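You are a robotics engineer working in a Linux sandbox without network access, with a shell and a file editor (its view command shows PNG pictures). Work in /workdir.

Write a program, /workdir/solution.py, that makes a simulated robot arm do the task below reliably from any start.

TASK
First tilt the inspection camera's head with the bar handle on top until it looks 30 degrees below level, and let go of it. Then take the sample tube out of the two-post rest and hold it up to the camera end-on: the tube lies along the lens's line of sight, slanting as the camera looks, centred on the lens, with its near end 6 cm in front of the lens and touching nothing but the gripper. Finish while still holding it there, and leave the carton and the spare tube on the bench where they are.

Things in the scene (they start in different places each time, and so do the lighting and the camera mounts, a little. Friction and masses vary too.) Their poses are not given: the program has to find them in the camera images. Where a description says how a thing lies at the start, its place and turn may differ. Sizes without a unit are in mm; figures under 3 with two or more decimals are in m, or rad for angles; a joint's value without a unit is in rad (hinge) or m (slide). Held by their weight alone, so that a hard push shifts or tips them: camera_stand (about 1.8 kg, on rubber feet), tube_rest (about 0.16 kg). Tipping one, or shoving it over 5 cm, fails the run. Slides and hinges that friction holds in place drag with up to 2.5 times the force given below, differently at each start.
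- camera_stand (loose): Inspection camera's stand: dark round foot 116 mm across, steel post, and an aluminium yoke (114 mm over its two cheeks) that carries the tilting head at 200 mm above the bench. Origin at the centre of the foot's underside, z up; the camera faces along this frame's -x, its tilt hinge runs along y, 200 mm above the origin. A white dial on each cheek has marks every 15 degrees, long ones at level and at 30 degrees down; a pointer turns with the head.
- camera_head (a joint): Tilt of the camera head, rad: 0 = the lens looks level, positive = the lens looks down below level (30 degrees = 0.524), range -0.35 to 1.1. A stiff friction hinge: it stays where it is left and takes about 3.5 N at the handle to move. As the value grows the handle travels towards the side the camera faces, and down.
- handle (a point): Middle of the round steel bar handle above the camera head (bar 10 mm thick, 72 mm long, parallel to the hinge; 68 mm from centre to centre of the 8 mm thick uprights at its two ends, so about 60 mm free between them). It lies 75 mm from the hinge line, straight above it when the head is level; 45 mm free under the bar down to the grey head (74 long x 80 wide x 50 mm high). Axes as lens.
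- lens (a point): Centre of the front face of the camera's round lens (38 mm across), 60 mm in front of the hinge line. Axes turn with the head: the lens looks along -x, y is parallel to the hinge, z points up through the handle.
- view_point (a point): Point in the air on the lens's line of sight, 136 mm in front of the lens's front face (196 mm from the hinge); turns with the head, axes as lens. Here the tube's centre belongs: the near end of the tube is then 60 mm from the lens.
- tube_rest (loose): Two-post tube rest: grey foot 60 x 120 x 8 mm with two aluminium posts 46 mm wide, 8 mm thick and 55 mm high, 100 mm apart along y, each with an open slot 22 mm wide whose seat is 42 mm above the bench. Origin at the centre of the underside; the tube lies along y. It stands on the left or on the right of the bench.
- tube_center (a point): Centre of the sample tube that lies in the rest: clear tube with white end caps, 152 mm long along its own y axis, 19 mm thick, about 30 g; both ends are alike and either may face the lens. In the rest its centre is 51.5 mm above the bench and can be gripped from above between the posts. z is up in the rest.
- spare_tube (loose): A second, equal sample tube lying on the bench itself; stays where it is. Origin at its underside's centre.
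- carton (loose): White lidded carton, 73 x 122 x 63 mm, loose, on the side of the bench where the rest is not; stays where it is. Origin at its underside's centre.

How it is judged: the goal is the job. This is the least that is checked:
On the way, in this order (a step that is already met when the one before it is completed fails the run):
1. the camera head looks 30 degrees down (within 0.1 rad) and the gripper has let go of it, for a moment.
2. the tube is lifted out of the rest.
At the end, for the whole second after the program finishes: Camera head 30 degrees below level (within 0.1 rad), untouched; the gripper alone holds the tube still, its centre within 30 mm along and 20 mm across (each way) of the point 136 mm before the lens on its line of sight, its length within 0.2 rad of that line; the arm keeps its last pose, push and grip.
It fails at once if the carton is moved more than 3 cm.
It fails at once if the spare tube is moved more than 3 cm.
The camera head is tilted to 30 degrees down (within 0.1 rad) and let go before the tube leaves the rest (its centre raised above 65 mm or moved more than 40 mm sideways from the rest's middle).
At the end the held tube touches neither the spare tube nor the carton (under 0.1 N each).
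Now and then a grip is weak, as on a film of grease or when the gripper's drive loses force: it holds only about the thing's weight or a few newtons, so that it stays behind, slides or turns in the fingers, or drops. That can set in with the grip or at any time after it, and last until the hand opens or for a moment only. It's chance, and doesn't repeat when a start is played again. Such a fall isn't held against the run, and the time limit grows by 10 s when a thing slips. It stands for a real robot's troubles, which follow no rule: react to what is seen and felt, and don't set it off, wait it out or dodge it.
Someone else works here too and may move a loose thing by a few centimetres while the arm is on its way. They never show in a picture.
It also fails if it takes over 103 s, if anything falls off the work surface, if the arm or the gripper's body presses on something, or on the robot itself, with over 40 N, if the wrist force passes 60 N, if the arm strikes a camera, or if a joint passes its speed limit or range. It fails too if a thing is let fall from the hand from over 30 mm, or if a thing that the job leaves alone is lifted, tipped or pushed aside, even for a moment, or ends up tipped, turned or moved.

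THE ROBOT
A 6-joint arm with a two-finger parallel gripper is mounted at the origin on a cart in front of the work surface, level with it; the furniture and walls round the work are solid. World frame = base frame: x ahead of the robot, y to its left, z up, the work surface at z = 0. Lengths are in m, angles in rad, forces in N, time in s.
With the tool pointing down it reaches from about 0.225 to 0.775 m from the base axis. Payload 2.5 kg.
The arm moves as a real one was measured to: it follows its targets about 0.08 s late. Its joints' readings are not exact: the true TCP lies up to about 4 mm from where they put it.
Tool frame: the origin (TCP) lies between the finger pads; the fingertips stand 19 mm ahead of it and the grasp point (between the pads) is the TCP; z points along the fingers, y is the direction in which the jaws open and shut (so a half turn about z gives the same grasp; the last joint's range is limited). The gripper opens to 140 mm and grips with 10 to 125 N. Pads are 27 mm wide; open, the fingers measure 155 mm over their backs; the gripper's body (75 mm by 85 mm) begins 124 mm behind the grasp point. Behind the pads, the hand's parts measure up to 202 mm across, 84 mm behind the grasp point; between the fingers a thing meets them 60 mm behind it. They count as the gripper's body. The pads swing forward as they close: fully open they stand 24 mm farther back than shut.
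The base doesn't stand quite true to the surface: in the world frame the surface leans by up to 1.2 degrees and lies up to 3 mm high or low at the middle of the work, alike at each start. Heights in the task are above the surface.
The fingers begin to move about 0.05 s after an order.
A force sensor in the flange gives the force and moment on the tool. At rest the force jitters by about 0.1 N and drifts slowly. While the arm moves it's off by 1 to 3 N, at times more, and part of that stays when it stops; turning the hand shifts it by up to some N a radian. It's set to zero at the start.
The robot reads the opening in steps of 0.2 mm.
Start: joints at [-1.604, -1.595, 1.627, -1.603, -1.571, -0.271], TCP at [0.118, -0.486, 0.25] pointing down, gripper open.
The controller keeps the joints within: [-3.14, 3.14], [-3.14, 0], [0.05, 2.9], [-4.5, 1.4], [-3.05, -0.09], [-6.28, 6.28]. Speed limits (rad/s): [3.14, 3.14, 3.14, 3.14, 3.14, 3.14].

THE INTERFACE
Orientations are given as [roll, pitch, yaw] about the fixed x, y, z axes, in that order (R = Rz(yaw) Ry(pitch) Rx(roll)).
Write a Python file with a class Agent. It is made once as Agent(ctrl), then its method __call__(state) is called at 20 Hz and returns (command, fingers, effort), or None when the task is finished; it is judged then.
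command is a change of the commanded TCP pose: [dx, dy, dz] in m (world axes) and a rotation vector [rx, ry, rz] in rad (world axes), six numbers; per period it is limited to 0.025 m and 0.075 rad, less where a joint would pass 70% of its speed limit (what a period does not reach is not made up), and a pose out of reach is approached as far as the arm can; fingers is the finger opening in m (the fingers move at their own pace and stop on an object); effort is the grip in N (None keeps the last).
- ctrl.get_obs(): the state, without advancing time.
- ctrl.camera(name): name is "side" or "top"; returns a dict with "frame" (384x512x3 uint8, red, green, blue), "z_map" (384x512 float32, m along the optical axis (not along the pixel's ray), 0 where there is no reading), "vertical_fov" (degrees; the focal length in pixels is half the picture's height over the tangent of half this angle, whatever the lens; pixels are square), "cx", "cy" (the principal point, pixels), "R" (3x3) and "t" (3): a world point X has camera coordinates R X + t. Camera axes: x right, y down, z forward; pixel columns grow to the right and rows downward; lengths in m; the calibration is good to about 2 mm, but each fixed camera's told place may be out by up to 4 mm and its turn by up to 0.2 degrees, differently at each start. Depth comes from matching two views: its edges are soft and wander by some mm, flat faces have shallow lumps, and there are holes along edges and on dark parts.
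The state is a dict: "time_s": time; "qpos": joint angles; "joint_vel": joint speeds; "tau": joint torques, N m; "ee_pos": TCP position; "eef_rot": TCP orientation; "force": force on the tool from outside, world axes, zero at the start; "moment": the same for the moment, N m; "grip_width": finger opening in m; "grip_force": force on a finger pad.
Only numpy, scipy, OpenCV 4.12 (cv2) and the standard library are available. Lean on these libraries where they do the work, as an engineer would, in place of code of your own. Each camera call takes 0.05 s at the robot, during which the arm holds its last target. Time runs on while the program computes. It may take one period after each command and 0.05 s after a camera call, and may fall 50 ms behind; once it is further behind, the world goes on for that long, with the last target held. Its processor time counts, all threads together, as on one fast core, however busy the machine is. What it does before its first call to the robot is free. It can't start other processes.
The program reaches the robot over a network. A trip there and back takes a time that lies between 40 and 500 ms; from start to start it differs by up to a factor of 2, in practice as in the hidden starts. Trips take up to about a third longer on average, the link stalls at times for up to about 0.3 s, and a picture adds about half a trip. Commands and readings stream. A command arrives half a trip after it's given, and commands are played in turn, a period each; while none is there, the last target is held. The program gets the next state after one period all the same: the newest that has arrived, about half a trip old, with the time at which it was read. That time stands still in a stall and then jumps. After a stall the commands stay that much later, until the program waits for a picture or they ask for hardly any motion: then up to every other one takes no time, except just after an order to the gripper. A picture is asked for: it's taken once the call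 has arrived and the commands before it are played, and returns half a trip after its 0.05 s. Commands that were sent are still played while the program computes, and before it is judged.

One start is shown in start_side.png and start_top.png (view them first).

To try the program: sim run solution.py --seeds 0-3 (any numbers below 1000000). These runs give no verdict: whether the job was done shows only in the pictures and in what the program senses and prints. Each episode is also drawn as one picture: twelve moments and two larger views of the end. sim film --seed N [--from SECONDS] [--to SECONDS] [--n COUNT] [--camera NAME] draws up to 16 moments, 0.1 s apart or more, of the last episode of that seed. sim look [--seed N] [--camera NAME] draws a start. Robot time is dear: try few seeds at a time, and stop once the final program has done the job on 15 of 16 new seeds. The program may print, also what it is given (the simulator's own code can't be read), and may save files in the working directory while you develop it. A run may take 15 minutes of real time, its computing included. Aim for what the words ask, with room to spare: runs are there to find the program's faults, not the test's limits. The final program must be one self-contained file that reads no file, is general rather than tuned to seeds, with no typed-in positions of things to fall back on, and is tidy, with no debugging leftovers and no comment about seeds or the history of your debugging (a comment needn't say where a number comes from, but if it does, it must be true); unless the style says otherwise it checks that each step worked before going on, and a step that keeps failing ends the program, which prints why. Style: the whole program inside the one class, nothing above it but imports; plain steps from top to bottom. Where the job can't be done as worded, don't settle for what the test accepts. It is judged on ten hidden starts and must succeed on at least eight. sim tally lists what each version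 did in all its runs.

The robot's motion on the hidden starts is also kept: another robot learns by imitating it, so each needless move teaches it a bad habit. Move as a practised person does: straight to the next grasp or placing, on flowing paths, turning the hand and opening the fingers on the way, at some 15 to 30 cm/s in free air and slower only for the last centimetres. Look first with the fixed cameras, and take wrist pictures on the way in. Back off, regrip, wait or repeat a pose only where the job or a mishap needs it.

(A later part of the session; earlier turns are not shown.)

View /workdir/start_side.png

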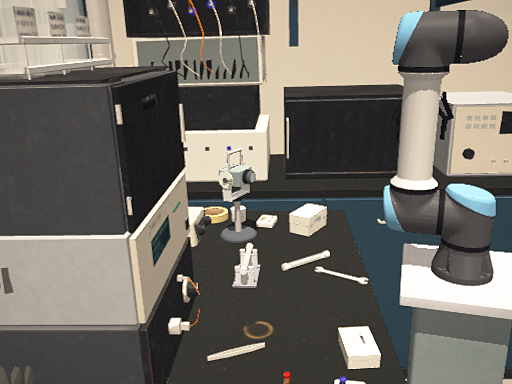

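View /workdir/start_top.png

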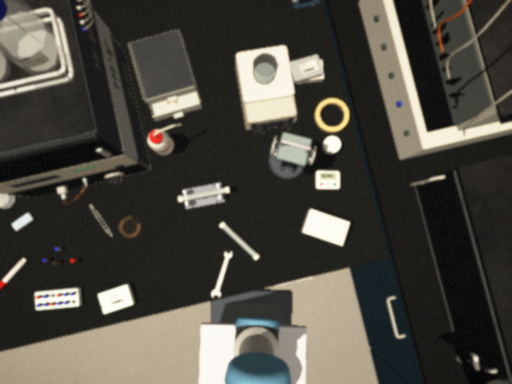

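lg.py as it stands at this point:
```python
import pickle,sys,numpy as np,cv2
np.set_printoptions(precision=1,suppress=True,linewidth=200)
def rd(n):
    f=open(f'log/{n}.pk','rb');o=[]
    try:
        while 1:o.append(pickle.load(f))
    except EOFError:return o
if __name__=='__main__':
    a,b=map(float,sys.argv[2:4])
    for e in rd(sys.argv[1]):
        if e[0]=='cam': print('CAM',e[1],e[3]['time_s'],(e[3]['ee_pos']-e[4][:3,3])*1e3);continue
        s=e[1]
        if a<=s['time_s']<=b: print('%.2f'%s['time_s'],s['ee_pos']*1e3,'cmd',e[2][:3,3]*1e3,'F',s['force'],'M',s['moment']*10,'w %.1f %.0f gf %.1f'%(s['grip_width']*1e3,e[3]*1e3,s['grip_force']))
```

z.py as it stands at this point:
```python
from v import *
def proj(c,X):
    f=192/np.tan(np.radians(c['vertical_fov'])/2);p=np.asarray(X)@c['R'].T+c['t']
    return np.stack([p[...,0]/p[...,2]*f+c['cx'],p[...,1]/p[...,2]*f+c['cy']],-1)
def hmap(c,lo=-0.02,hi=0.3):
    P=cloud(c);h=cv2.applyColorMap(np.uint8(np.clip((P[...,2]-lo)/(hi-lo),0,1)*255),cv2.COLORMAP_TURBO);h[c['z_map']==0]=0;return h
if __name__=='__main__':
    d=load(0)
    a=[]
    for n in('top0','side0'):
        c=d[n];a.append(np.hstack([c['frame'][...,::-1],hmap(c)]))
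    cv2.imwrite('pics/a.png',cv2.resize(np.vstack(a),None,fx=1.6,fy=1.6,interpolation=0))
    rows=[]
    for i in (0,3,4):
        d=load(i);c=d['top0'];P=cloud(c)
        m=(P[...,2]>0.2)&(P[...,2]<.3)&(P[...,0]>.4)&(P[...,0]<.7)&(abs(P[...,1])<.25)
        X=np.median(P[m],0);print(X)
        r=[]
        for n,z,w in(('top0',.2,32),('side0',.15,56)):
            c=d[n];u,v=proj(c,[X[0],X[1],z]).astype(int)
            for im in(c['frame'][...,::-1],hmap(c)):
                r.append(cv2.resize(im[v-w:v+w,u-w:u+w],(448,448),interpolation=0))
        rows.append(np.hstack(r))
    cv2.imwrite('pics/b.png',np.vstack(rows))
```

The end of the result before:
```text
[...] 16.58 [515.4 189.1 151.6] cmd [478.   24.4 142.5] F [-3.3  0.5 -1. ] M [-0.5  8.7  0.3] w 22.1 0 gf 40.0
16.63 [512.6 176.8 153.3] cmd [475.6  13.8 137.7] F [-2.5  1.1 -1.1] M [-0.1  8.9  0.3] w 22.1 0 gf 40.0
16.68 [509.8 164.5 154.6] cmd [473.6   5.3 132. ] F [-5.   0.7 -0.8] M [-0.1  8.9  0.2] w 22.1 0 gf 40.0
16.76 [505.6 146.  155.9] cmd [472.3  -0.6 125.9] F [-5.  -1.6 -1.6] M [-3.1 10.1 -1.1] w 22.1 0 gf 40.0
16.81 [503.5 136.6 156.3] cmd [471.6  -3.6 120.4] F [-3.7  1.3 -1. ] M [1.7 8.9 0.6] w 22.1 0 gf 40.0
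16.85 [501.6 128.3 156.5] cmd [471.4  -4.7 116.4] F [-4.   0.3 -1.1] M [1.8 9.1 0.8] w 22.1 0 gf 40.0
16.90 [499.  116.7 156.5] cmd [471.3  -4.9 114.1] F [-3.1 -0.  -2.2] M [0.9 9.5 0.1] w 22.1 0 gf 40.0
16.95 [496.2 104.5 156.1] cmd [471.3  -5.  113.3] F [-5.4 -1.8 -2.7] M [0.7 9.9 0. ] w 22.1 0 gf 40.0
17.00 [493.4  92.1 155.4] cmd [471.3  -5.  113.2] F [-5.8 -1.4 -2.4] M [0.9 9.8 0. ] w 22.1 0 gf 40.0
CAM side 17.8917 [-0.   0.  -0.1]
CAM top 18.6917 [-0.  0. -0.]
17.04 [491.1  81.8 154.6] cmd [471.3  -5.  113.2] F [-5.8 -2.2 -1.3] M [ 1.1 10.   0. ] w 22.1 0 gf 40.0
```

```bash
cd /workdir; python3 lg.py 1 6.6 9.4 | cut -c1-140; python3 lg.py 1 13 16 | awk '$(NF)>0' | head -5; cat > pc.py <<'E'
from lg import *
from z import proj
rows=[]
for n in sys.argv[1:]:
    r=[]
    for e in [e for e in rd(n) if e[0]=='cam'][2:8]:
        c=e[2];u,v=proj(c,e[4][:3,3]).astype(int)+100;im=cv2.copyMakeBorder(c['frame'],100,100,100,100,0)
        im=cv2.resize(im[v-55:v+55,u-45:u+45,::-1],None,fx=4,fy=4,interpolation=cv2.INTER_CUBIC)
        cv2.circle(im,tuple(int(k) for k in(proj(c,e[4][:3,3])+100-(u-45,v-55)+.5)*4),2,(0,0,255),-1);r.append(im)
    r+=[r[0]*0]*(6-len(r));rows.append(np.hstack(r))
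cv2.imwrite('pics/a.png',np.vstack(rows))
E
python3 pc.py 0 1
```

View /workdir/pics/a.png

```text
CAM top 0.4583 [0. 0. 0.]
CAM side 1.0083 [0. 0. 0.]
CAM side 5.5 [ 0.  0. -0.]
6.61 [634.3  87.6 295.1] cmd [634.5  87.4 275. ] F [ 0.3  0.5 -0.4] M [-0.1  0.   0.1] w 55.0 0 gf 0.0
6.66 [634.4  87.6 290.6] cmd [634.5  87.4 275. ] F [0.  0.3 0. ] M [-0.2  0.   0. ] w 55.0 0 gf 0.0
6.71 [634.4  87.5 286.5] cmd [634.5  87.4 275. ] F [-0.8 -0.4  1. ] M [-0.1 -0.  -0. ] w 55.0 0 gf 0.0
6.76 [634.4  87.5 282.8] cmd [634.5  87.4 275. ] F [0.5 0.1 0.3] M [-0.2 -0.1 -0. ] w 55.0 0 gf 0.0
6.81 [634.4  87.5 279.8] cmd [634.5  87.4 275. ] F [ 0.8  1.1 -0.7] M [-0.2 -0.2  0.2] w 55.0 0 gf 0.0
6.87 [634.4  87.5 277.3] cmd [634.5  87.4 275. ] F [ 1.   1.2 -0.5] M [-0.1 -0.1  0.1] w 55.0 0 gf 0.0
6.92 [634.4  87.4 276. ] cmd [634.5  87.4 275. ] F [ 0.2  0.9 -0.5] M [ 0.  -0.   0.1] w 55.0 0 gf 0.0
6.98 [634.4  87.4 275.2] cmd [634.5  87.4 275. ] F [ 0.9  0.7 -0.1] M [-0.1 -0.1  0.2] w 55.0 0 gf 0.0
7.03 [634.4  87.4 275. ] cmd [634.5  87.4 275. ] F [1.3 0.6 0.1] M [-0.1 -0.1  0.2] w 55.0 0 gf 0.0
7.08 [634.4  87.4 275. ] cmd [634.5  87.4 275. ] F [1.  0.5 0.6] M [-0.1 -0.2  0.2] w 45.1 0 gf 0.0
7.13 [634.5  87.4 275. ] cmd [634.5  87.4 275. ] F [1.  0.6 0.5] M [-0.2 -0.   0.1] w 32.7 0 gf 0.0
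7.18 [634.5  87.4 275. ] cmd [634.5  87.4 275. ] F [0.8 0.4 0.2] M [-0.2 -0.   0.1] w 20.2 0 gf 0.0
7.22 [634.5  87.4 275. ] cmd [634.5  87.4 275. ] F [ 4.8  2.3 -0.1] M [  4.4 -13.7  -0.3] w 12.0 0 gf 2.3
7.27 [634.8  87.5 275.3] cmd [634.5  87.4 275. ] F [3.4 2.1 0.8] M [ 5.8 -7.9 -1.8] w 6.2 0 gf 60.5
7.32 [634.8  87.6 275.3] cmd [634.5  87.4 275. ] F [2.8 1.7 2.1] M [ 4.5 -7.3 -2.1] w 6.2 0 gf 60.6
7.38 [634.8  87.6 275.3] cmd [634.4  87.4 275. ] F [2.7 2.  1.7] M [ 4.5 -7.3 -2.2] w 6.2 0 gf 60.6
7.42 [634.8  87.6 275.3] cmd [634.3  87.4 275. ] F [2.6 1.7 1.7] M [ 4.4 -7.4 -2.1] w 6.2 0 gf 60.6
7.47 [634.8  87.6 275.3] cmd [634.   87.3 275. ] F [2.8 1.9 1.9] M [ 4.4 -7.4 -2.1] w 6.2 0 gf 60.6
7.53 [634.8  87.6 275.3] cmd [633.4  87.1 275. ] F [2.8 1.8 1.4] M [ 4.4 -7.4 -2.1] w 6.2 0 gf 60.6
7.58 [634.8  87.6 275.3] cmd [632.4  86.8 275. ] F [2.7 1.6 1.9] M [ 4.4 -7.3 -2. ] w 6.2 0 gf 60.6
7.61 [634.8  87.6 275.3] cmd [631.2  86.5 274.9] F [2.7 1.9 1.9] M [ 4.3 -7.4 -2.1] w 6.2 0 gf 60.6
7.66 [634.8  87.6 275.3] cmd [629.7  86.  274.9] F [2.3 1.8 2. ] M [ 4.4 -7.3 -2.1] w 6.2 0 gf 60.6
7.71 [634.8  87.6 275.3] cmd [627.9  85.5 274.7] F [2.9 1.9 1.8] M [ 4.4 -7.3 -2.2] w 6.2 0 gf 60.6
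7.76 [634.8  87.6 275.3] cmd [626.1  85.  274.5] F [2.8 1.6 1.6] M [ 4.4 -7.2 -2.1] w 6.2 0 gf 60.6
7.81 [634.8  87.6 275.3] cmd [624.2  84.4 274.3] F [2.9 1.9 1.6] M [ 4.3 -7.4 -2. ] w 6.2 0 gf 60.6
7.86 [634.7  87.6 275.3] cmd [622.4  83.9 274. ] F [2.9 1.6 1.8] M [ 4.4 -7.1 -2. ] w 6.2 0 gf 60.6
7.92 [634.7  87.5 275.3] cmd [620.6  83.4 273.6] F [2.7 1.7 2.3] M [ 4.6 -7.5 -2.1] w 6.2 0 gf 60.7
7.97 [634.6  87.5 275.2] cmd [618.8  82.8 273.2] F [3.9 1.6 2.3] M [ 4.4 -8.1 -2.1] w 6.2 0 gf 60.6
8.01 [634.4  87.4 275.2] cmd [616.9  82.3 272.8] F [3.5 2.1 2.9] M [ 4.8 -8.6 -2.1] w 6.2 0 gf 60.7
8.06 [633.8  87.3 275.3] cmd [615.1  81.8 272.3] F [2.9 2.8 3.3] M [ 4.7 -8.3 -2. ] w 6.2 0 gf 60.7
8.11 [633.   87.  275.2] cmd [613.4  81.2 271.7] F [3.5 2.2 3.2] M [ 5.  -8.1 -2. ] w 6.2 0 gf 60.7
8.18 [631.   86.5 275.1] cmd [611.6  80.7 271.1] F [3.6 2.1 2.7] M [ 5.  -7.2 -1.9] w 6.2 0 gf 60.7
8.23 [629.4  86.  275. ] cmd [609.8  80.2 270.5] F [2.5 3.  1.8] M [ 4.9 -6.3 -1.8] w 6.2 0 gf 60.6
8.27 [628.2  85.7 274.9] cmd [608.1  79.7 269.8] F [1.  1.5 1. ] M [ 4.1 -5.3 -1.8] w 6.2 0 gf 60.5
8.32 [626.5  85.1 274.8] cmd [606.4  79.2 269.1] F [2.2 1.4 1.7] M [ 4.2 -5.2 -1.7] w 6.2 0 gf 60.5
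8.37 [624.7  84.6 274.6] cmd [604.7  78.7 268.3] F [1.5 1.7 2.7] M [ 4.3 -4.3 -1.7] w 6.2 0 gf 60.5
8.43 [622.3  83.9 274.2] cmd [603.1  78.2 267.5] F [1.9 2.4 1.3] M [ 4.6 -3.  -1.6] w 6.2 0 gf 60.5
8.48 [620.4  83.4 273.8] cmd [601.7  77.8 266.8] F [2.  2.4 1.5] M [ 4.5 -2.3 -1.4] w 6.2 0 gf 60.5
8.53 [618.9  83.  273.5] cmd [600.6  77.5 266.2] F [0.5 1.9 0.7] M [ 4.1 -1.6 -1.4] w 6.2 0 gf 60.5
8.57 [617.3  82.6 273.2] cmd [599.8  77.2 265.8] F [2.1 2.  1. ] M [ 4.5 -2.1 -1.4] w 6.2 0 gf 60.5
8.62 [616.2  82.2 272.9] cmd [599.3  77.1 265.5] F [1.9 2.9 1.9] M [ 4.8 -0.9 -1.1] w 6.2 0 gf 60.5
8.66 [615.2  81.9 272.5] cmd [599.   77.  265.3] F [0.6 2.5 1.6] M [ 5.6 -0.3 -1.2] w 6.2 0 gf 60.5
8.71 [613.5  81.4 272. ] cmd [598.9  77.  265.2] F [0.5 2.  2.5] M [ 5.7  1.  -0.7] w 6.2 0 gf 60.6
8.76 [611.7  80.9 271.4] cmd [598.8  77.  265.2] F [0.6 2.5 2.5] M [ 5.7  1.9 -0.5] w 6.2 0 gf 60.6
8.83 [609.   80.2 270.5] cmd [598.8  77.  265.2] F [-0.5  2.   3.3] M [ 5.8  3.2 -0.2] w 6.2 55 gf 60.6
8.88 [607.3  79.7 269.8] cmd [598.8  77.  265.2] F [-1.   2.   3.3] M [6.2 3.9 0.4] w 6.2 55 gf 60.6
8.90 [606.7  79.5 269.5] cmd [598.8  77.  265.2] F [-1.3  2.1  3. ] M [6.2 4.1 0.3] w 6.2 55 gf 60.6
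8.93 [605.6  79.2 269. ] cmd [598.8  77.  265.2] F [-1.9  2.6  2.4] M [6.5 4.8 0.7] w 6.2 55 gf 60.7
8.98 [603.9  78.7 268.3] cmd [598.8  77.  265.2] F [-1.9  2.7  3.4] M [6.8 5.6 1.1] w 6.2 55 gf 60.7
9.07 [601.6  78.1 267.1] cmd [598.8  77.  265.2] F [-2.3  2.4  4. ] M [6.6 7.  1.6] w 6.2 55 gf 60.8
CAM side 9.8583 [ 0.  0. -0.]
9.12 [600.5  77.8 266.6] cmd [598.8  76.9 265.3] F [-3.2  1.9  4.5] M [6.7 7.4 1.7] w 6.2 55 gf 60.8
CAM side 12.7333 [-0.  0. -0.]
CAM side 17.5167 [-0.   0.  -0.1]
CAM top 18.25 [-0.  0. -0.]
CAM top 0.4583 [0. 0. 0.]
CAM side 1.0083 [0. 0. 0.]
14.43 [ 475.9 -222.7   54.6] cmd [ 476.  -222.7   54.6] F [-8.7 -0.4  3.5] M [-0.9  9.7 -0.3] w 18.2 0 gf 8.4
14.47 [ 476.1 -222.8   54.8] cmd [ 476.  -222.7   54.6] F [-1.6 -0.1  0.2] M [-0.2 -0.1 -0.1] w 17.0 0 gf 40.0
14.52 [ 476.1 -222.8   54.7] cmd [ 476.  -222.7   54.6] F [-1.8 -0.2  1.9] M [ 0.2  0.7 -0.2] w 17.0 0 gf 40.1
```

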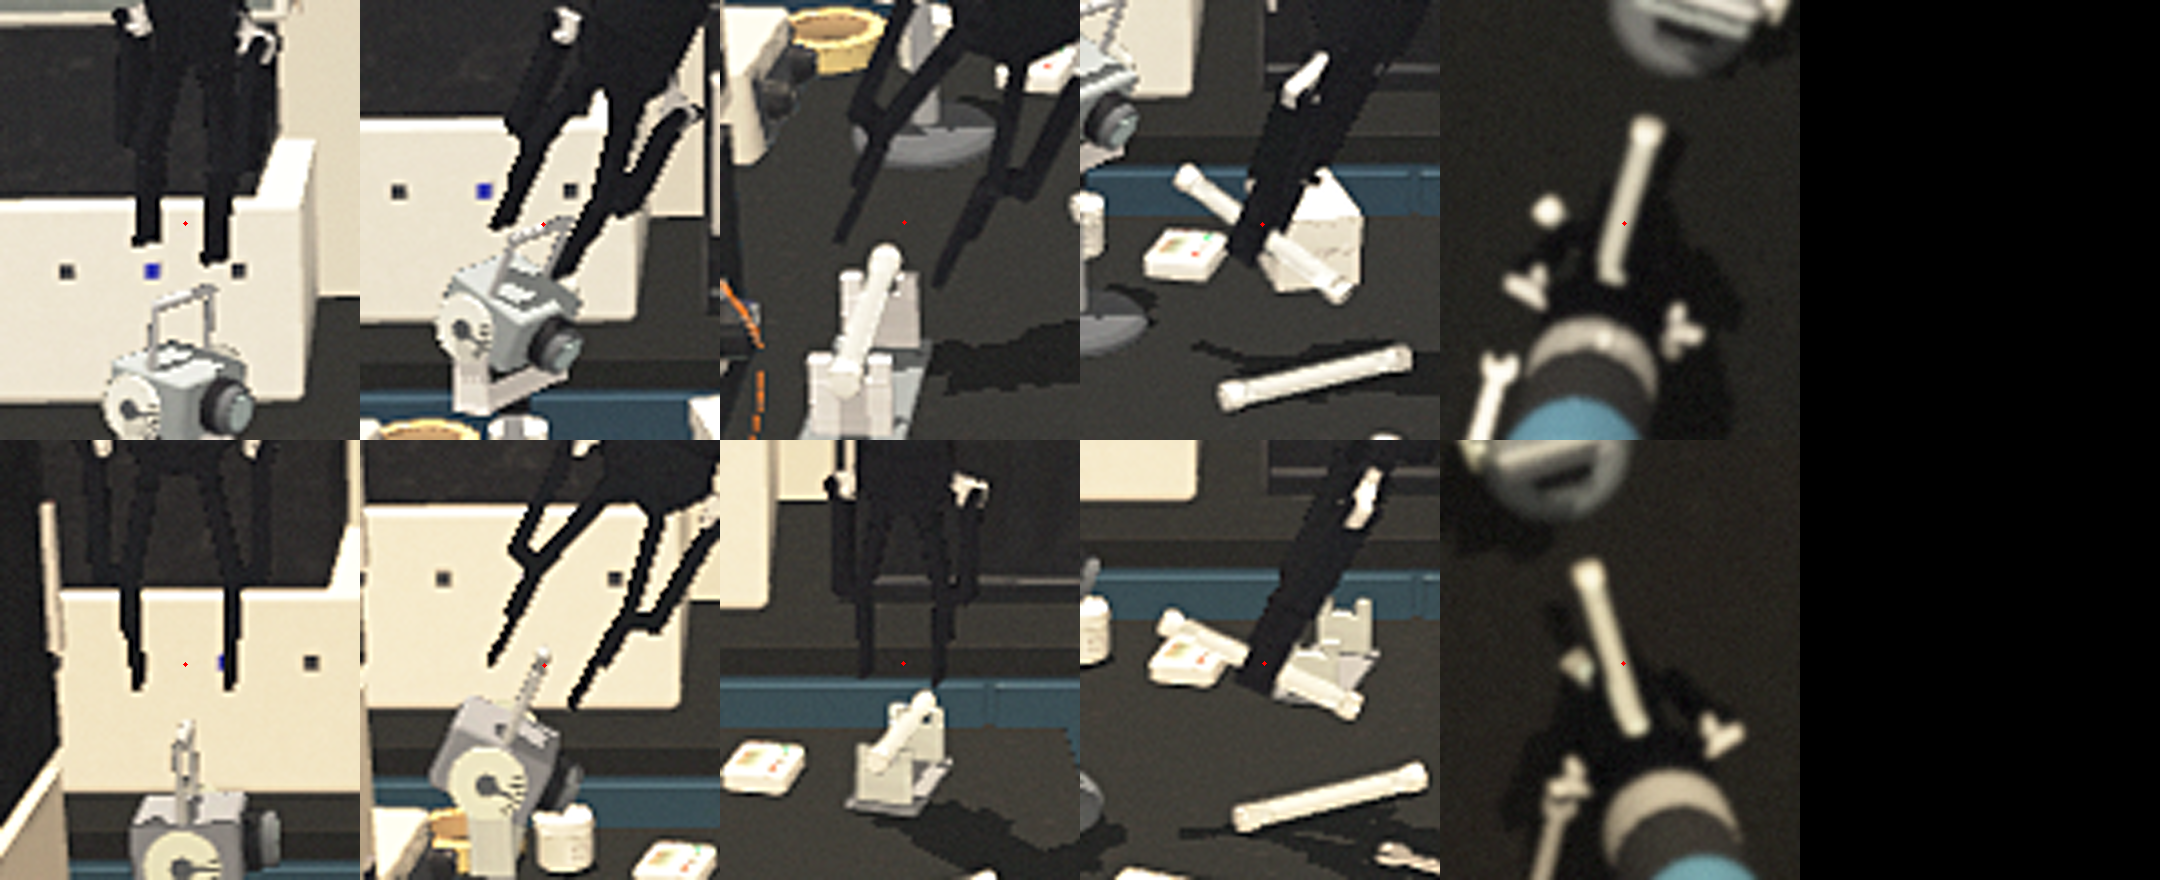

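```bash
cd /workdir; cat solution.py wrap.txt > dbg.py; cat >> dbg.py <<'E'
    def job(self):
        self.pose = self.measured_pose()
        self.survey()
        above = self.backed_off(self.handle_pose(self.stand[4]), 0.05)
        self.fingers = 0.04
        yield from self.move(above, via=[above[:3, 3] + 0.06 * self.UP])
        self.track_stand(self.look("side"))
        grasp = self.handle_pose(self.stand[4])
        yield from self.move(grasp, via=[self.backed_off(grasp, 0.04)[:3, 3]], speed=0.10)
        for w in np.arange(0.03,0.004,-0.002):
            self.fingers=w
            yield self.command(self.pose)
        width = yield from self.close(0.010, 60.0)
        hinge = self.stand_frames(self.stand)[0, 1]
        turn, start = self.GOAL_TILT+0.04 - self.stand[4], np.linalg.inv(hinge) @ self.pose
        for share in self.progress(0.4 + abs(turn) / 0.5):
            yield self.command(hinge @ self.frame(turn=(0, -turn * share, 0)) @ start)
        self.stand[4] = self.GOAL_TILT
        self.track_stand(self.look("side"))
        yield from self.release()
        self.track_stand(self.look("side"))
E
sim run dbg.py --seeds 2-7 | grep -v drawn; cat > tc.py <<'E'
from lg import *
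from scipy.spatial.transform import Rotation as Ro
for n in sys.argv[1:]:
    o=[];end=None
    for e in rd(n):
        if e[0]=='st':
            s=e[1];R=Ro.from_euler('xyz',s['eef_rot']).as_matrix()
            if s['grip_width']<.035 and len(o)<18:
                if not o:m0=s['moment'];f0=s['force']
                o.append('%.1f:%.2f'%(s['grip_width']*1e3,(s['moment']-m0)[1]))
    print(n,' '.join(o))
E
python3 tc.py 2 3 4 5 6 7
```

```text
seed 2: ran (12.57 s, 0.55 s of it while the program computed)
  peaks (forces smoothed over 0.04 s; joint_speed as a share of its limit): {'wrist_N': 18.8, 'joint_speed': 0.29}
  printed:
    log 2
    stand [ 0.6219  0.0405 -0.     -0.2471  0.0639] rest [ 0.5    -0.1537 -0.     -0.151   0.0018] {'top': array([0.00169253, 0.        , 0.        ]), 'side': array([-1.69253266e-03,  4.31575886e-11,  9.57365725e-03])}
    track stand [-0.      0.      0.      0.0196 -0.0001] 0.064 0.3039725422859192
    track stand [ 0.0006 -0.001   0.     -0.0021 -0.0751] 0.449 0.2875806987285614
    track stand [-0.0013  0.0012  0.     -0.0035 -0.0091] 0.439 0.2925345301628113
seed 3: ran (13.26 s, 0.56 s of it while the program computed)
  peaks (forces smoothed over 0.04 s; joint_speed as a share of its limit): {'wrist_N': 10.51, 'joint_speed': 0.26}; upsets: ['camera_stand was moved 25 mm at 6.6 s']
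  printed:
    log 3
    stand [ 0.6578 -0.0482 -0.      0.0561 -0.1396] rest [ 0.4467  0.3287 -0.      0.0088  0.0082] {'top': array([0.0004063, 0.       , 0.       ]), 'side': array([-4.06302398e-04,  1.15860120e-10, -6.26545808e-04])}
    track stand [-0.0003  0.0009 -0.     -0.0027  0.0112] -0.128 0.23236146569252014
    track stand [-0.0025  0.0149  0.      0.004  -0.044 ] 0.48 0.2192416489124298
    track stand [-0.0072  0.0027  0.      0.0707  0.1087] 0.588 0.23803198337554932
seed 4: ran (13.11 s, 0.57 s of it while the program computed)
  peaks (forces smoothed over 0.04 s; joint_speed as a share of its limit): {'wrist_N': 4.77, 'joint_speed': 0.29}
  printed:
    log 4
    stand [ 0.6097 -0.0373 -0.     -0.25    0.0552] rest [ 0.4472  0.2951 -0.      0.814  -0.0015] {'top': array([0.00242823, 0.        , 0.        ]), 'side': array([-2.42822798e-03, -2.33160713e-11,  4.91816696e-03])}
    track stand [ 0.0002 -0.0002  0.      0.0301  0.0024] 0.058 0.2571588456630707
    track stand [ 0.     -0.0013 -0.      0.0139  0.0137] 0.537 0.240530863404274
    track stand [ 0.0008  0.0004 -0.     -0.0068 -0.0009] 0.536 0.22901643812656403
seed 5: ran (14.31 s, 0.53 s of it while the program computed)
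  peaks (forces smoothed over 0.04 s; joint_speed as a share of its limit): {'wrist_N': 5.26, 'joint_speed': 0.27}
  printed:
    log 5
    stand [ 0.6423  0.0091  0.     -0.1273 -0.1398] rest [ 0.5388  0.1967 -0.     -0.4033  0.0048] {'top': array([0.00024152, 0.        , 0.        ]), 'side': array([-2.41515257e-04, -5.86061512e-11,  1.63554159e-04])}
    track stand [ 0.0004 -0.0014  0.      0.0161 -0.0052] -0.145 0.24754683673381805
    track stand [-0.0013  0.0008  0.      0.0179 -0.0132] 0.51 0.2661810517311096
    track stand [ 0.001   0.0003 -0.      0.0036 -0.0034] 0.507 0.2442121058702469
seed 6: ran (11.41 s, 0.53 s of it while the program computed)
  peaks (forces smoothed over 0.04 s; joint_speed as a share of its limit): {'wrist_N': 11.02, 'joint_speed': 0.25}
  printed:
    log 7
    stand [ 0.6197  0.0093  0.     -0.0656  0.211 ] rest [ 0.3885 -0.288   0.      0.4452  0.003 ] {'top': array([-0.00067041,  0.        ,  0.        ]), 'side': array([6.70408316e-04, 1.22544459e-10, 5.80677062e-03])}
    track stand [-0.     -0.     -0.      0.0017  0.0006] 0.212 0.2565383017063141
    track stand [ 0.0003 -0.001   0.     -0.0037 -0.049 ] 0.475 0.2565127909183502
    track stand [-0.0001  0.0002 -0.      0.0018  0.0153] 0.49 0.24404871463775635
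seed 7: ran (12.06 s, 0.57 s of it while the program computed)
  peaks (forces smoothed over 0.04 s; joint_speed as a share of its limit): {'wrist_N': 9.96, 'joint_speed': 0.28}
  printed:
    log 6
    stand [ 0.6391  0.0823 -0.     -0.1596 -0.05  ] rest [ 0.4523 -0.154   0.      0.6408  0.0009] {'top': array([0.00050731, 0.        , 0.        ]), 'side': array([-5.07307739e-04,  2.48433080e-11,  4.50400042e-03])}
    track stand [-0.0008  0.0009  0.      0.0083 -0.0093] -0.059 0.2230324149131775
    track stand [ 0.0003 -0.001   0.     -0.001  -0.0493] 0.474 0.2528194487094879
    track stand [-0.      0.0003 -0.      0.0023  0.0107] 0.485 0.24113163352012634
6 run
2 32.2:0.00 28.3:-0.00 26.2:-0.01 24.2:0.00 22.1:0.75 20.0:1.03 17.2:2.00 15.2:2.00 13.3:2.00 11.3:1.96 9.4:1.08 8.7:1.10 7.6:1.13 6.4:1.15 6.4:1.17 6.4:1.16 6.4:1.16 6.4:1.16
3 30.4:0.00 28.3:0.67 26.7:1.34 25.3:2.18 24.2:0.53 20.2:0.53 18.2:0.52 16.3:0.51 16.1:1.02 14.0:1.03 12.2:1.04 10.8:0.70 9.2:1.81 7.8:1.83 6.7:2.02 6.7:2.03 6.7:2.01 6.7:2.01
4 32.2:0.00 30.1:0.01 28.3:0.00 26.2:0.01 24.2:0.01 22.3:0.00 20.2:0.01 18.2:0.01 16.1:0.01 14.0:0.02 12.2:0.00 10.1:0.29 8.7:0.37 7.6:0.29 6.9:0.37 6.4:0.30 6.4:0.32 6.4:0.31
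5 29.9:0.00 28.1:0.00 27.1:-0.00 27.1:-0.00 26.2:0.00 24.2:0.01 22.1:0.02 18.6:0.01 16.6:0.00 16.1:0.00 14.0:0.46 12.2:1.28 10.1:1.29 9.4:1.04 8.7:1.11 7.6:1.14 6.4:1.17 6.4:1.15
6 28.3:0.00 26.2:-0.00 24.2:-0.01 22.1:-0.00 20.2:-0.01 18.4:-0.00 16.3:0.54 14.7:0.94 12.7:1.16 10.8:1.21 9.0:1.17 7.6:1.24 6.2:1.29 6.2:1.26 6.2:1.25 6.2:1.25 6.2:1.25 6.2:1.26
7 34.0:0.00 28.5:-0.00 26.5:0.00 24.2:0.01 21.2:0.01 19.1:0.00 18.2:-0.01 16.1:0.01 14.3:0.62 12.2:1.14 10.1:1.07 8.7:1.04 7.6:1.01 6.2:1.01 6.2:1.00 6.2:1.01 6.2:1.00 6.2:1.01
```

```bash
cd /workdir; python3 lg.py 3 4.4 9 | cut -c1-140; sim film --seed 3 --from 5.5 --to 8.5 --n 16 --camera side
```

```text
CAM top 0.5 [-0.  0. -0.]
CAM side 1.2917 [-0.  0. -0.]
4.42 [ 523.6 -161.6  335. ] cmd [656.6 -55.  338.6] F [ 0.  -0.2 -0.3] M [-0.1 -0.2  0. ] w 40.0 40 gf 0.0
4.46 [ 530.5 -156.1  336. ] cmd [663.1 -49.8 335.5] F [-1.  -0.8  0.1] M [-0.  0.  0.] w 40.0 40 gf 0.0
4.49 [ 537.4 -150.5  336.9] cmd [667.4 -46.4 331.6] F [-0.4  0.1 -0.2] M [ 0.1  0.  -0.1] w 40.0 40 gf 0.0
4.54 [ 547.8 -142.2  338.2] cmd [669.3 -44.9 328. ] F [-0.9  0.3 -0.8] M [ 0.  -0.1 -0.2] w 40.0 40 gf 0.0
4.59 [ 558.2 -133.9  339.4] cmd [669.7 -44.5 325.7] F [ 0.8 -0.8  0.3] M [-0. -0. -0.] w 40.0 40 gf 0.0
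4.67 [ 573.8 -121.4  341. ] cmd [669.7 -44.5 324.8] F [ 0.4 -0.6 -0.3] M [-0.  -0.1 -0. ] w 40.0 40 gf 0.0
4.72 [ 584.2 -113.1  341.9] cmd [669.7 -44.5 324.7] F [ 0.   0.5 -0.8] M [ 0.1 -0.1 -0.1] w 40.0 40 gf 0.0
CAM side 5.5583 [-0.  0. -0.]
4.79 [ 599.8 -100.6  342.8] cmd [669.7 -44.5 324.6] F [ 0.5 -0.8 -0.8] M [-0.1 -0.2 -0. ] w 40.0 40 gf 0.0
5.66 [669.7 -44.5 324.7] cmd [669.7 -44.5 324.3] F [ 0.2 -0.6 -0.6] M [ 0.  -0.2  0.1] w 40.0 40 gf 0.0
5.71 [669.7 -44.5 324.7] cmd [669.6 -44.4 323.4] F [ 0.3 -0.4 -0.5] M [-0.1 -0.1 -0. ] w 40.0 40 gf 0.0
5.83 [669.7 -44.5 324.7] cmd [669.5 -44.4 321.8] F [ 0.3 -0.2 -0.5] M [ 0.1 -0.2  0. ] w 40.0 40 gf 0.0
5.88 [669.7 -44.5 324.7] cmd [669.3 -44.3 319.3] F [ 0.4 -0.3 -0.6] M [-0.  -0.1  0.2] w 40.0 40 gf 0.0
5.92 [669.7 -44.5 324.7] cmd [669.1 -44.2 316. ] F [ 0.2 -0.5 -0.5] M [ 0.  -0.2  0. ] w 40.0 40 gf 0.0
5.97 [669.7 -44.5 324.7] cmd [668.9 -44.1 311.9] F [ 0.6 -0.5 -0.5] M [-0.1 -0.2 -0. ] w 40.0 40 gf 0.0
6.02 [669.7 -44.5 324.7] cmd [668.8 -44.1 307.2] F [ 0.4 -0.2 -0.7] M [ 0.  -0.2 -0.1] w 40.0 40 gf 0.0
6.07 [669.7 -44.5 324.7] cmd [668.7 -44.1 302.3] F [-0.  -0.4 -0.6] M [ 0.1 -0.2  0.1] w 40.0 40 gf 0.0
6.12 [669.7 -44.5 324.7] cmd [668.6 -44.1 297.3] F [ 0.1 -0.6 -0.5] M [-0.1 -0.2 -0. ] w 40.0 40 gf 0.0
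6.14 [669.7 -44.5 324.7] cmd [668.5 -44.1 292.3] F [ 0.4 -0.5 -0.7] M [ 0.  -0.2  0. ] w 40.0 40 gf 0.0
6.19 [669.7 -44.5 324.7] cmd [668.5 -44.1 287.7] F [ 0.6 -0.4 -0.2] M [-0.  -0.2  0.1] w 40.0 40 gf 0.0
6.24 [669.7 -44.5 324.5] cmd [668.4 -44.1 283.5] F [ 0.1 -0.6  0.1] M [-0.1 -0.2  0.1] w 40.0 40 gf 0.0
6.30 [669.7 -44.5 323.8] cmd [668.4 -44.1 280.2] F [ 0.4 -0.8  0.3] M [-0.1 -0.2  0. ] w 40.0 40 gf 0.0
6.35 [669.6 -44.4 322.6] cmd [668.4 -44.2 277.7] F [ 0.2  0.2 -0.4] M [ 0.  -0.2 -0. ] w 40.0 40 gf 0.0
6.40 [669.4 -44.3 320.6] cmd [668.4 -44.2 276.1] F [ 0.5  0.1 -0.3] M [-0.1 -0.1 -0. ] w 40.0 40 gf 0.0
6.47 [669.2 -44.2 316.1] cmd [668.4 -44.2 275.2] F [-0.1 -0.9  0.2] M [-0.1 -0.2  0. ] w 40.0 40 gf 0.0
6.53 [669.  -44.2 312.1] cmd [668.4 -44.2 274.8] F [-0.7 -0.3 -0.2] M [ 0.  -0.1  0.1] w 40.0 40 gf 0.0
6.56 [668.9 -44.1 309.1] cmd [668.4 -44.2 274.8] F [-0.1 -0.3  0.3] M [ 0.  -0.1  0. ] w 40.0 40 gf 0.0
6.61 [668.7 -44.1 304.7] cmd [668.4 -44.2 274.8] F [ 0.5  0.1 -1.2] M [ 0.2  0.1 -0. ] w 40.0 30 gf 0.0
6.66 [668.7 -44.1 301.5] cmd [668.4 -44.2 274.8] F [0.  0.5 0.5] M [-0.1 -0.3 -0. ] w 40.0 28 gf 0.0
6.71 [668.7 -44.1 297.5] cmd [668.4 -44.2 274.8] F [-0.1  0.1 -0.2] M [ 0.  -0.1  0. ] w 40.0 26 gf 0.0
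6.76 [668.6 -44.1 292.8] cmd [668.4 -44.2 274.8] F [ 0.9  0.2 -0.3] M [-0.1 -0.1  0.1] w 40.0 24 gf 0.0
6.81 [668.5 -44.1 288.1] cmd [668.4 -44.2 274.8] F [ 0.  -0.2 -0.8] M [ 0.  -0.2  0. ] w 40.0 22 gf 0.0
6.87 [668.4 -44.1 283.4] cmd [668.4 -44.2 274.8] F [ 0.  -0.5 -1.6] M [-0.  -0.2 -0. ] w 40.0 20 gf 0.0
6.92 [668.3 -44.1 280.5] cmd [668.4 -44.2 274.8] F [ 0.5 -0.5 -0.8] M [ 0.  -0.1 -0. ] w 40.0 18 gf 0.0
6.97 [668.3 -44.2 278.3] cmd [668.4 -44.2 274.8] F [ 0.  -0.  -0.8] M [ 0.1 -0.  -0. ] w 40.0 16 gf 0.0
7.03 [668.3 -44.2 276.3] cmd [668.4 -44.2 274.8] F [ 0.  -1.1 -0.9] M [-0.1 -0.1 -0. ] w 40.0 14 gf 0.0
7.08 [668.3 -44.2 275.4] cmd [668.4 -44.2 274.8] F [-0.1 -1.2 -0.4] M [-0.1 -0.1  0.1] w 40.0 12 gf 0.0
7.12 [668.3 -44.2 274.9] cmd [668.4 -44.2 274.8] F [-1.9 -1.   1. ] M [-0.7  9.1 -0.4] w 37.7 10 gf 1.7
7.17 [668.2 -44.3 274.9] cmd [668.4 -44.2 274.8] F [-0.8 -1.1  0.2] M [-0.6  2.2 -0.1] w 30.4 8 gf 0.4
7.22 [668.1 -44.3 274.9] cmd [668.4 -44.2 274.8] F [-1.7 -1.   1.9] M [-1.8  8.9 -0.2] w 28.3 6 gf 1.5
7.25 [668.  -44.3 274.9] cmd [668.4 -44.2 274.8] F [-4.4 -1.4  3. ] M [-2.7 15.6 -0.5] w 26.7 0 gf 2.3
7.29 [668.1 -44.3 275. ] cmd [668.4 -44.2 274.8] F [-7.2 -1.4  3.8] M [-1.9 24.  -0.8] w 25.3 0 gf 3.6
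7.32 [668.1 -44.3 275. ] cmd [668.4 -44.2 274.8] F [-2.4 -1.2  1.5] M [-2.   7.5 -0.2] w 24.2 0 gf 1.1
7.42 [668.1 -44.3 275.1] cmd [668.4 -44.2 274.8] F [-2.5 -1.1  1.6] M [-2.   7.5 -0.2] w 20.2 0 gf 1.2
7.47 [668.1 -44.3 275.1] cmd [668.4 -44.2 274.8] F [-2.4 -1.   1.5] M [-2.   7.4 -0.2] w 18.2 0 gf 1.2
7.52 [668.1 -44.3 275.1] cmd [668.4 -44.2 274.8] F [-2.2 -1.3  1.2] M [-2.   7.3 -0.3] w 16.3 0 gf 1.2
7.53 [668.1 -44.3 275.1] cmd [668.4 -44.2 274.8] F [-3.3 -1.1  2.1] M [-1.4 12.4 -0.4] w 16.1 0 gf 2.1
7.58 [668.1 -44.3 275.1] cmd [668.4 -44.2 274.8] F [-3.3 -1.4  2.2] M [-1.9 12.5 -0.5] w 14.0 0 gf 2.1
7.63 [668.1 -44.3 275.1] cmd [668.4 -44.2 274.8] F [-3.  -1.2  2.1] M [-2.3 12.6 -0.4] w 12.2 0 gf 2.1
7.68 [668.  -44.4 275. ] cmd [668.4 -44.2 274.8] F [-4.1 -1.2  2.8] M [-3.1  9.2 -0.1] w 10.8 0 gf 4.7
7.73 [668.1 -44.4 275.1] cmd [668.4 -44.2 274.8] F [-4.9 -2.2  4.2] M [-5.6 20.3 -0.5] w 9.2 0 gf 19.5
7.78 [668.  -44.5 275.1] cmd [668.4 -44.2 274.8] F [-4.9 -2.6  5.1] M [-7.2 20.5  1.6] w 7.8 0 gf 39.5
7.84 [667.9 -44.5 275.2] cmd [668.4 -44.2 274.8] F [-5.4 -1.9  4.2] M [-5.6 22.4  2. ] w 6.7 0 gf 59.5
7.89 [667.9 -44.5 275.2] cmd [668.4 -44.2 274.8] F [-5.2 -1.7  4.9] M [-6.  22.5  1.9] w 6.7 0 gf 59.5
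7.94 [667.9 -44.5 275.2] cmd [668.4 -44.2 274.8] F [-5.3 -2.1  5.1] M [-5.8 22.3  1.8] w 6.7 0 gf 59.5
7.99 [667.9 -44.5 275.2] cmd [668.2 -44.2 274.8] F [-4.9 -1.9  5. ] M [-5.9 22.3  1.8] w 6.7 0 gf 59.5
8.04 [667.9 -44.5 275.2] cmd [667.9 -44.2 274.9] F [-5.  -1.8  5.1] M [-6.  22.4  1.9] w 6.7 0 gf 59.5
8.09 [667.9 -44.5 275.2] cmd [667.3 -44.3 274.9] F [-5.  -2.   5.1] M [-6.  22.3  1.9] w 6.7 0 gf 59.5
8.12 [667.9 -44.5 275.2] cmd [666.3 -44.3 275. ] F [-4.8 -2.1  5. ] M [-5.9 22.4  1.8] w 6.7 0 gf 59.5
8.18 [667.9 -44.5 275.2] cmd [665.  -44.4 275.2] F [-5.  -1.9  4.9] M [-5.9 22.3  1.8] w 6.7 0 gf 59.4
8.22 [667.9 -44.5 275.2] cmd [663.5 -44.5 275.3] F [-5.1 -2.   4.9] M [-6.  22.4  1.8] w 6.7 0 gf 59.5
8.31 [667.9 -44.5 275.2] cmd [661.7 -44.5 275.4] F [-5.3 -1.9  5. ] M [-6.  22.4  1.8] w 6.7 0 gf 59.5
8.36 [667.9 -44.5 275.2] cmd [659.8 -44.6 275.5] F [-5.2 -1.9  5. ] M [-6.  22.3  1.9] w 6.7 0 gf 59.5
8.37 [667.9 -44.5 275.2] cmd [657.8 -44.8 275.5] F [-5.2 -2.1  5. ] M [-6.  22.4  1.8] w 6.7 0 gf 59.5
8.37 [667.9 -44.5 275.2] cmd [655.9 -44.9 275.4] F [-5.2 -2.1  5. ] M [-6.  22.4  1.8] w 6.7 0 gf 59.5
8.42 [667.9 -44.5 275.2] cmd [654.  -45.  275.3] F [-5.1 -2.   4.8] M [-5.9 22.3  1.8] w 6.7 0 gf 59.5
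8.47 [667.9 -44.5 275.2] cmd [652.1 -45.1 275.2] F [-5.1 -2.   5.1] M [-6.  22.4  1.8] w 6.7 0 gf 59.5
8.60 [667.6 -44.5 275.1] cmd [650.2 -45.2 275. ] F [-4.5 -1.5  4.8] M [-5.6 22.9  1.6] w 6.7 0 gf 59.6
8.65 [667.2 -44.5 275.1] cmd [648.3 -45.3 274.8] F [-5.2 -1.5  3. ] M [-5.4 24.2  1.5] w 6.7 0 gf 59.7
8.68 [666.9 -44.5 275.1] cmd [646.4 -45.4 274.5] F [-5.  -1.3  4.2] M [-5.4 24.5  1.3] w 6.7 0 gf 59.9
8.72 [666.4 -44.6 275. ] cmd [644.5 -45.5 274.2] F [-4.4 -1.3  3.1] M [-5.3 24.8  0.9] w 6.7 0 gf 60.3
8.78 [665.4 -44.6 274.9] cmd [642.6 -45.6 273.8] F [-5.3 -0.9  1.6] M [-5.1 27.   0.4] w 6.7 0 gf 61.0
8.86 [662.9 -44.7 274.8] cmd [640.7 -45.7 273.4] F [-5.8 -1.9 -0.4] M [-5.5 30.6  0.6] w 6.7 0 gf 62.7
8.91 [661.1 -44.8 274.8] cmd [638.9 -45.8 272.9] F [-6.1 -2.   0.5] M [-5.4 31.   0.4] w 6.7 0 gf 62.9
8.97 [658.9 -44.9 275. ] cmd [637.  -45.9 272.3] F [-5.  -1.9  0.2] M [-5.2 31.5  0.3] w 6.7 0 gf 62.9
CAM side 10.5 [-0.1 -0.2  0.4]
CAM side 11.6583 [-0.  0. -0.]
picture: /workdir/pics/part_0_3.png
```

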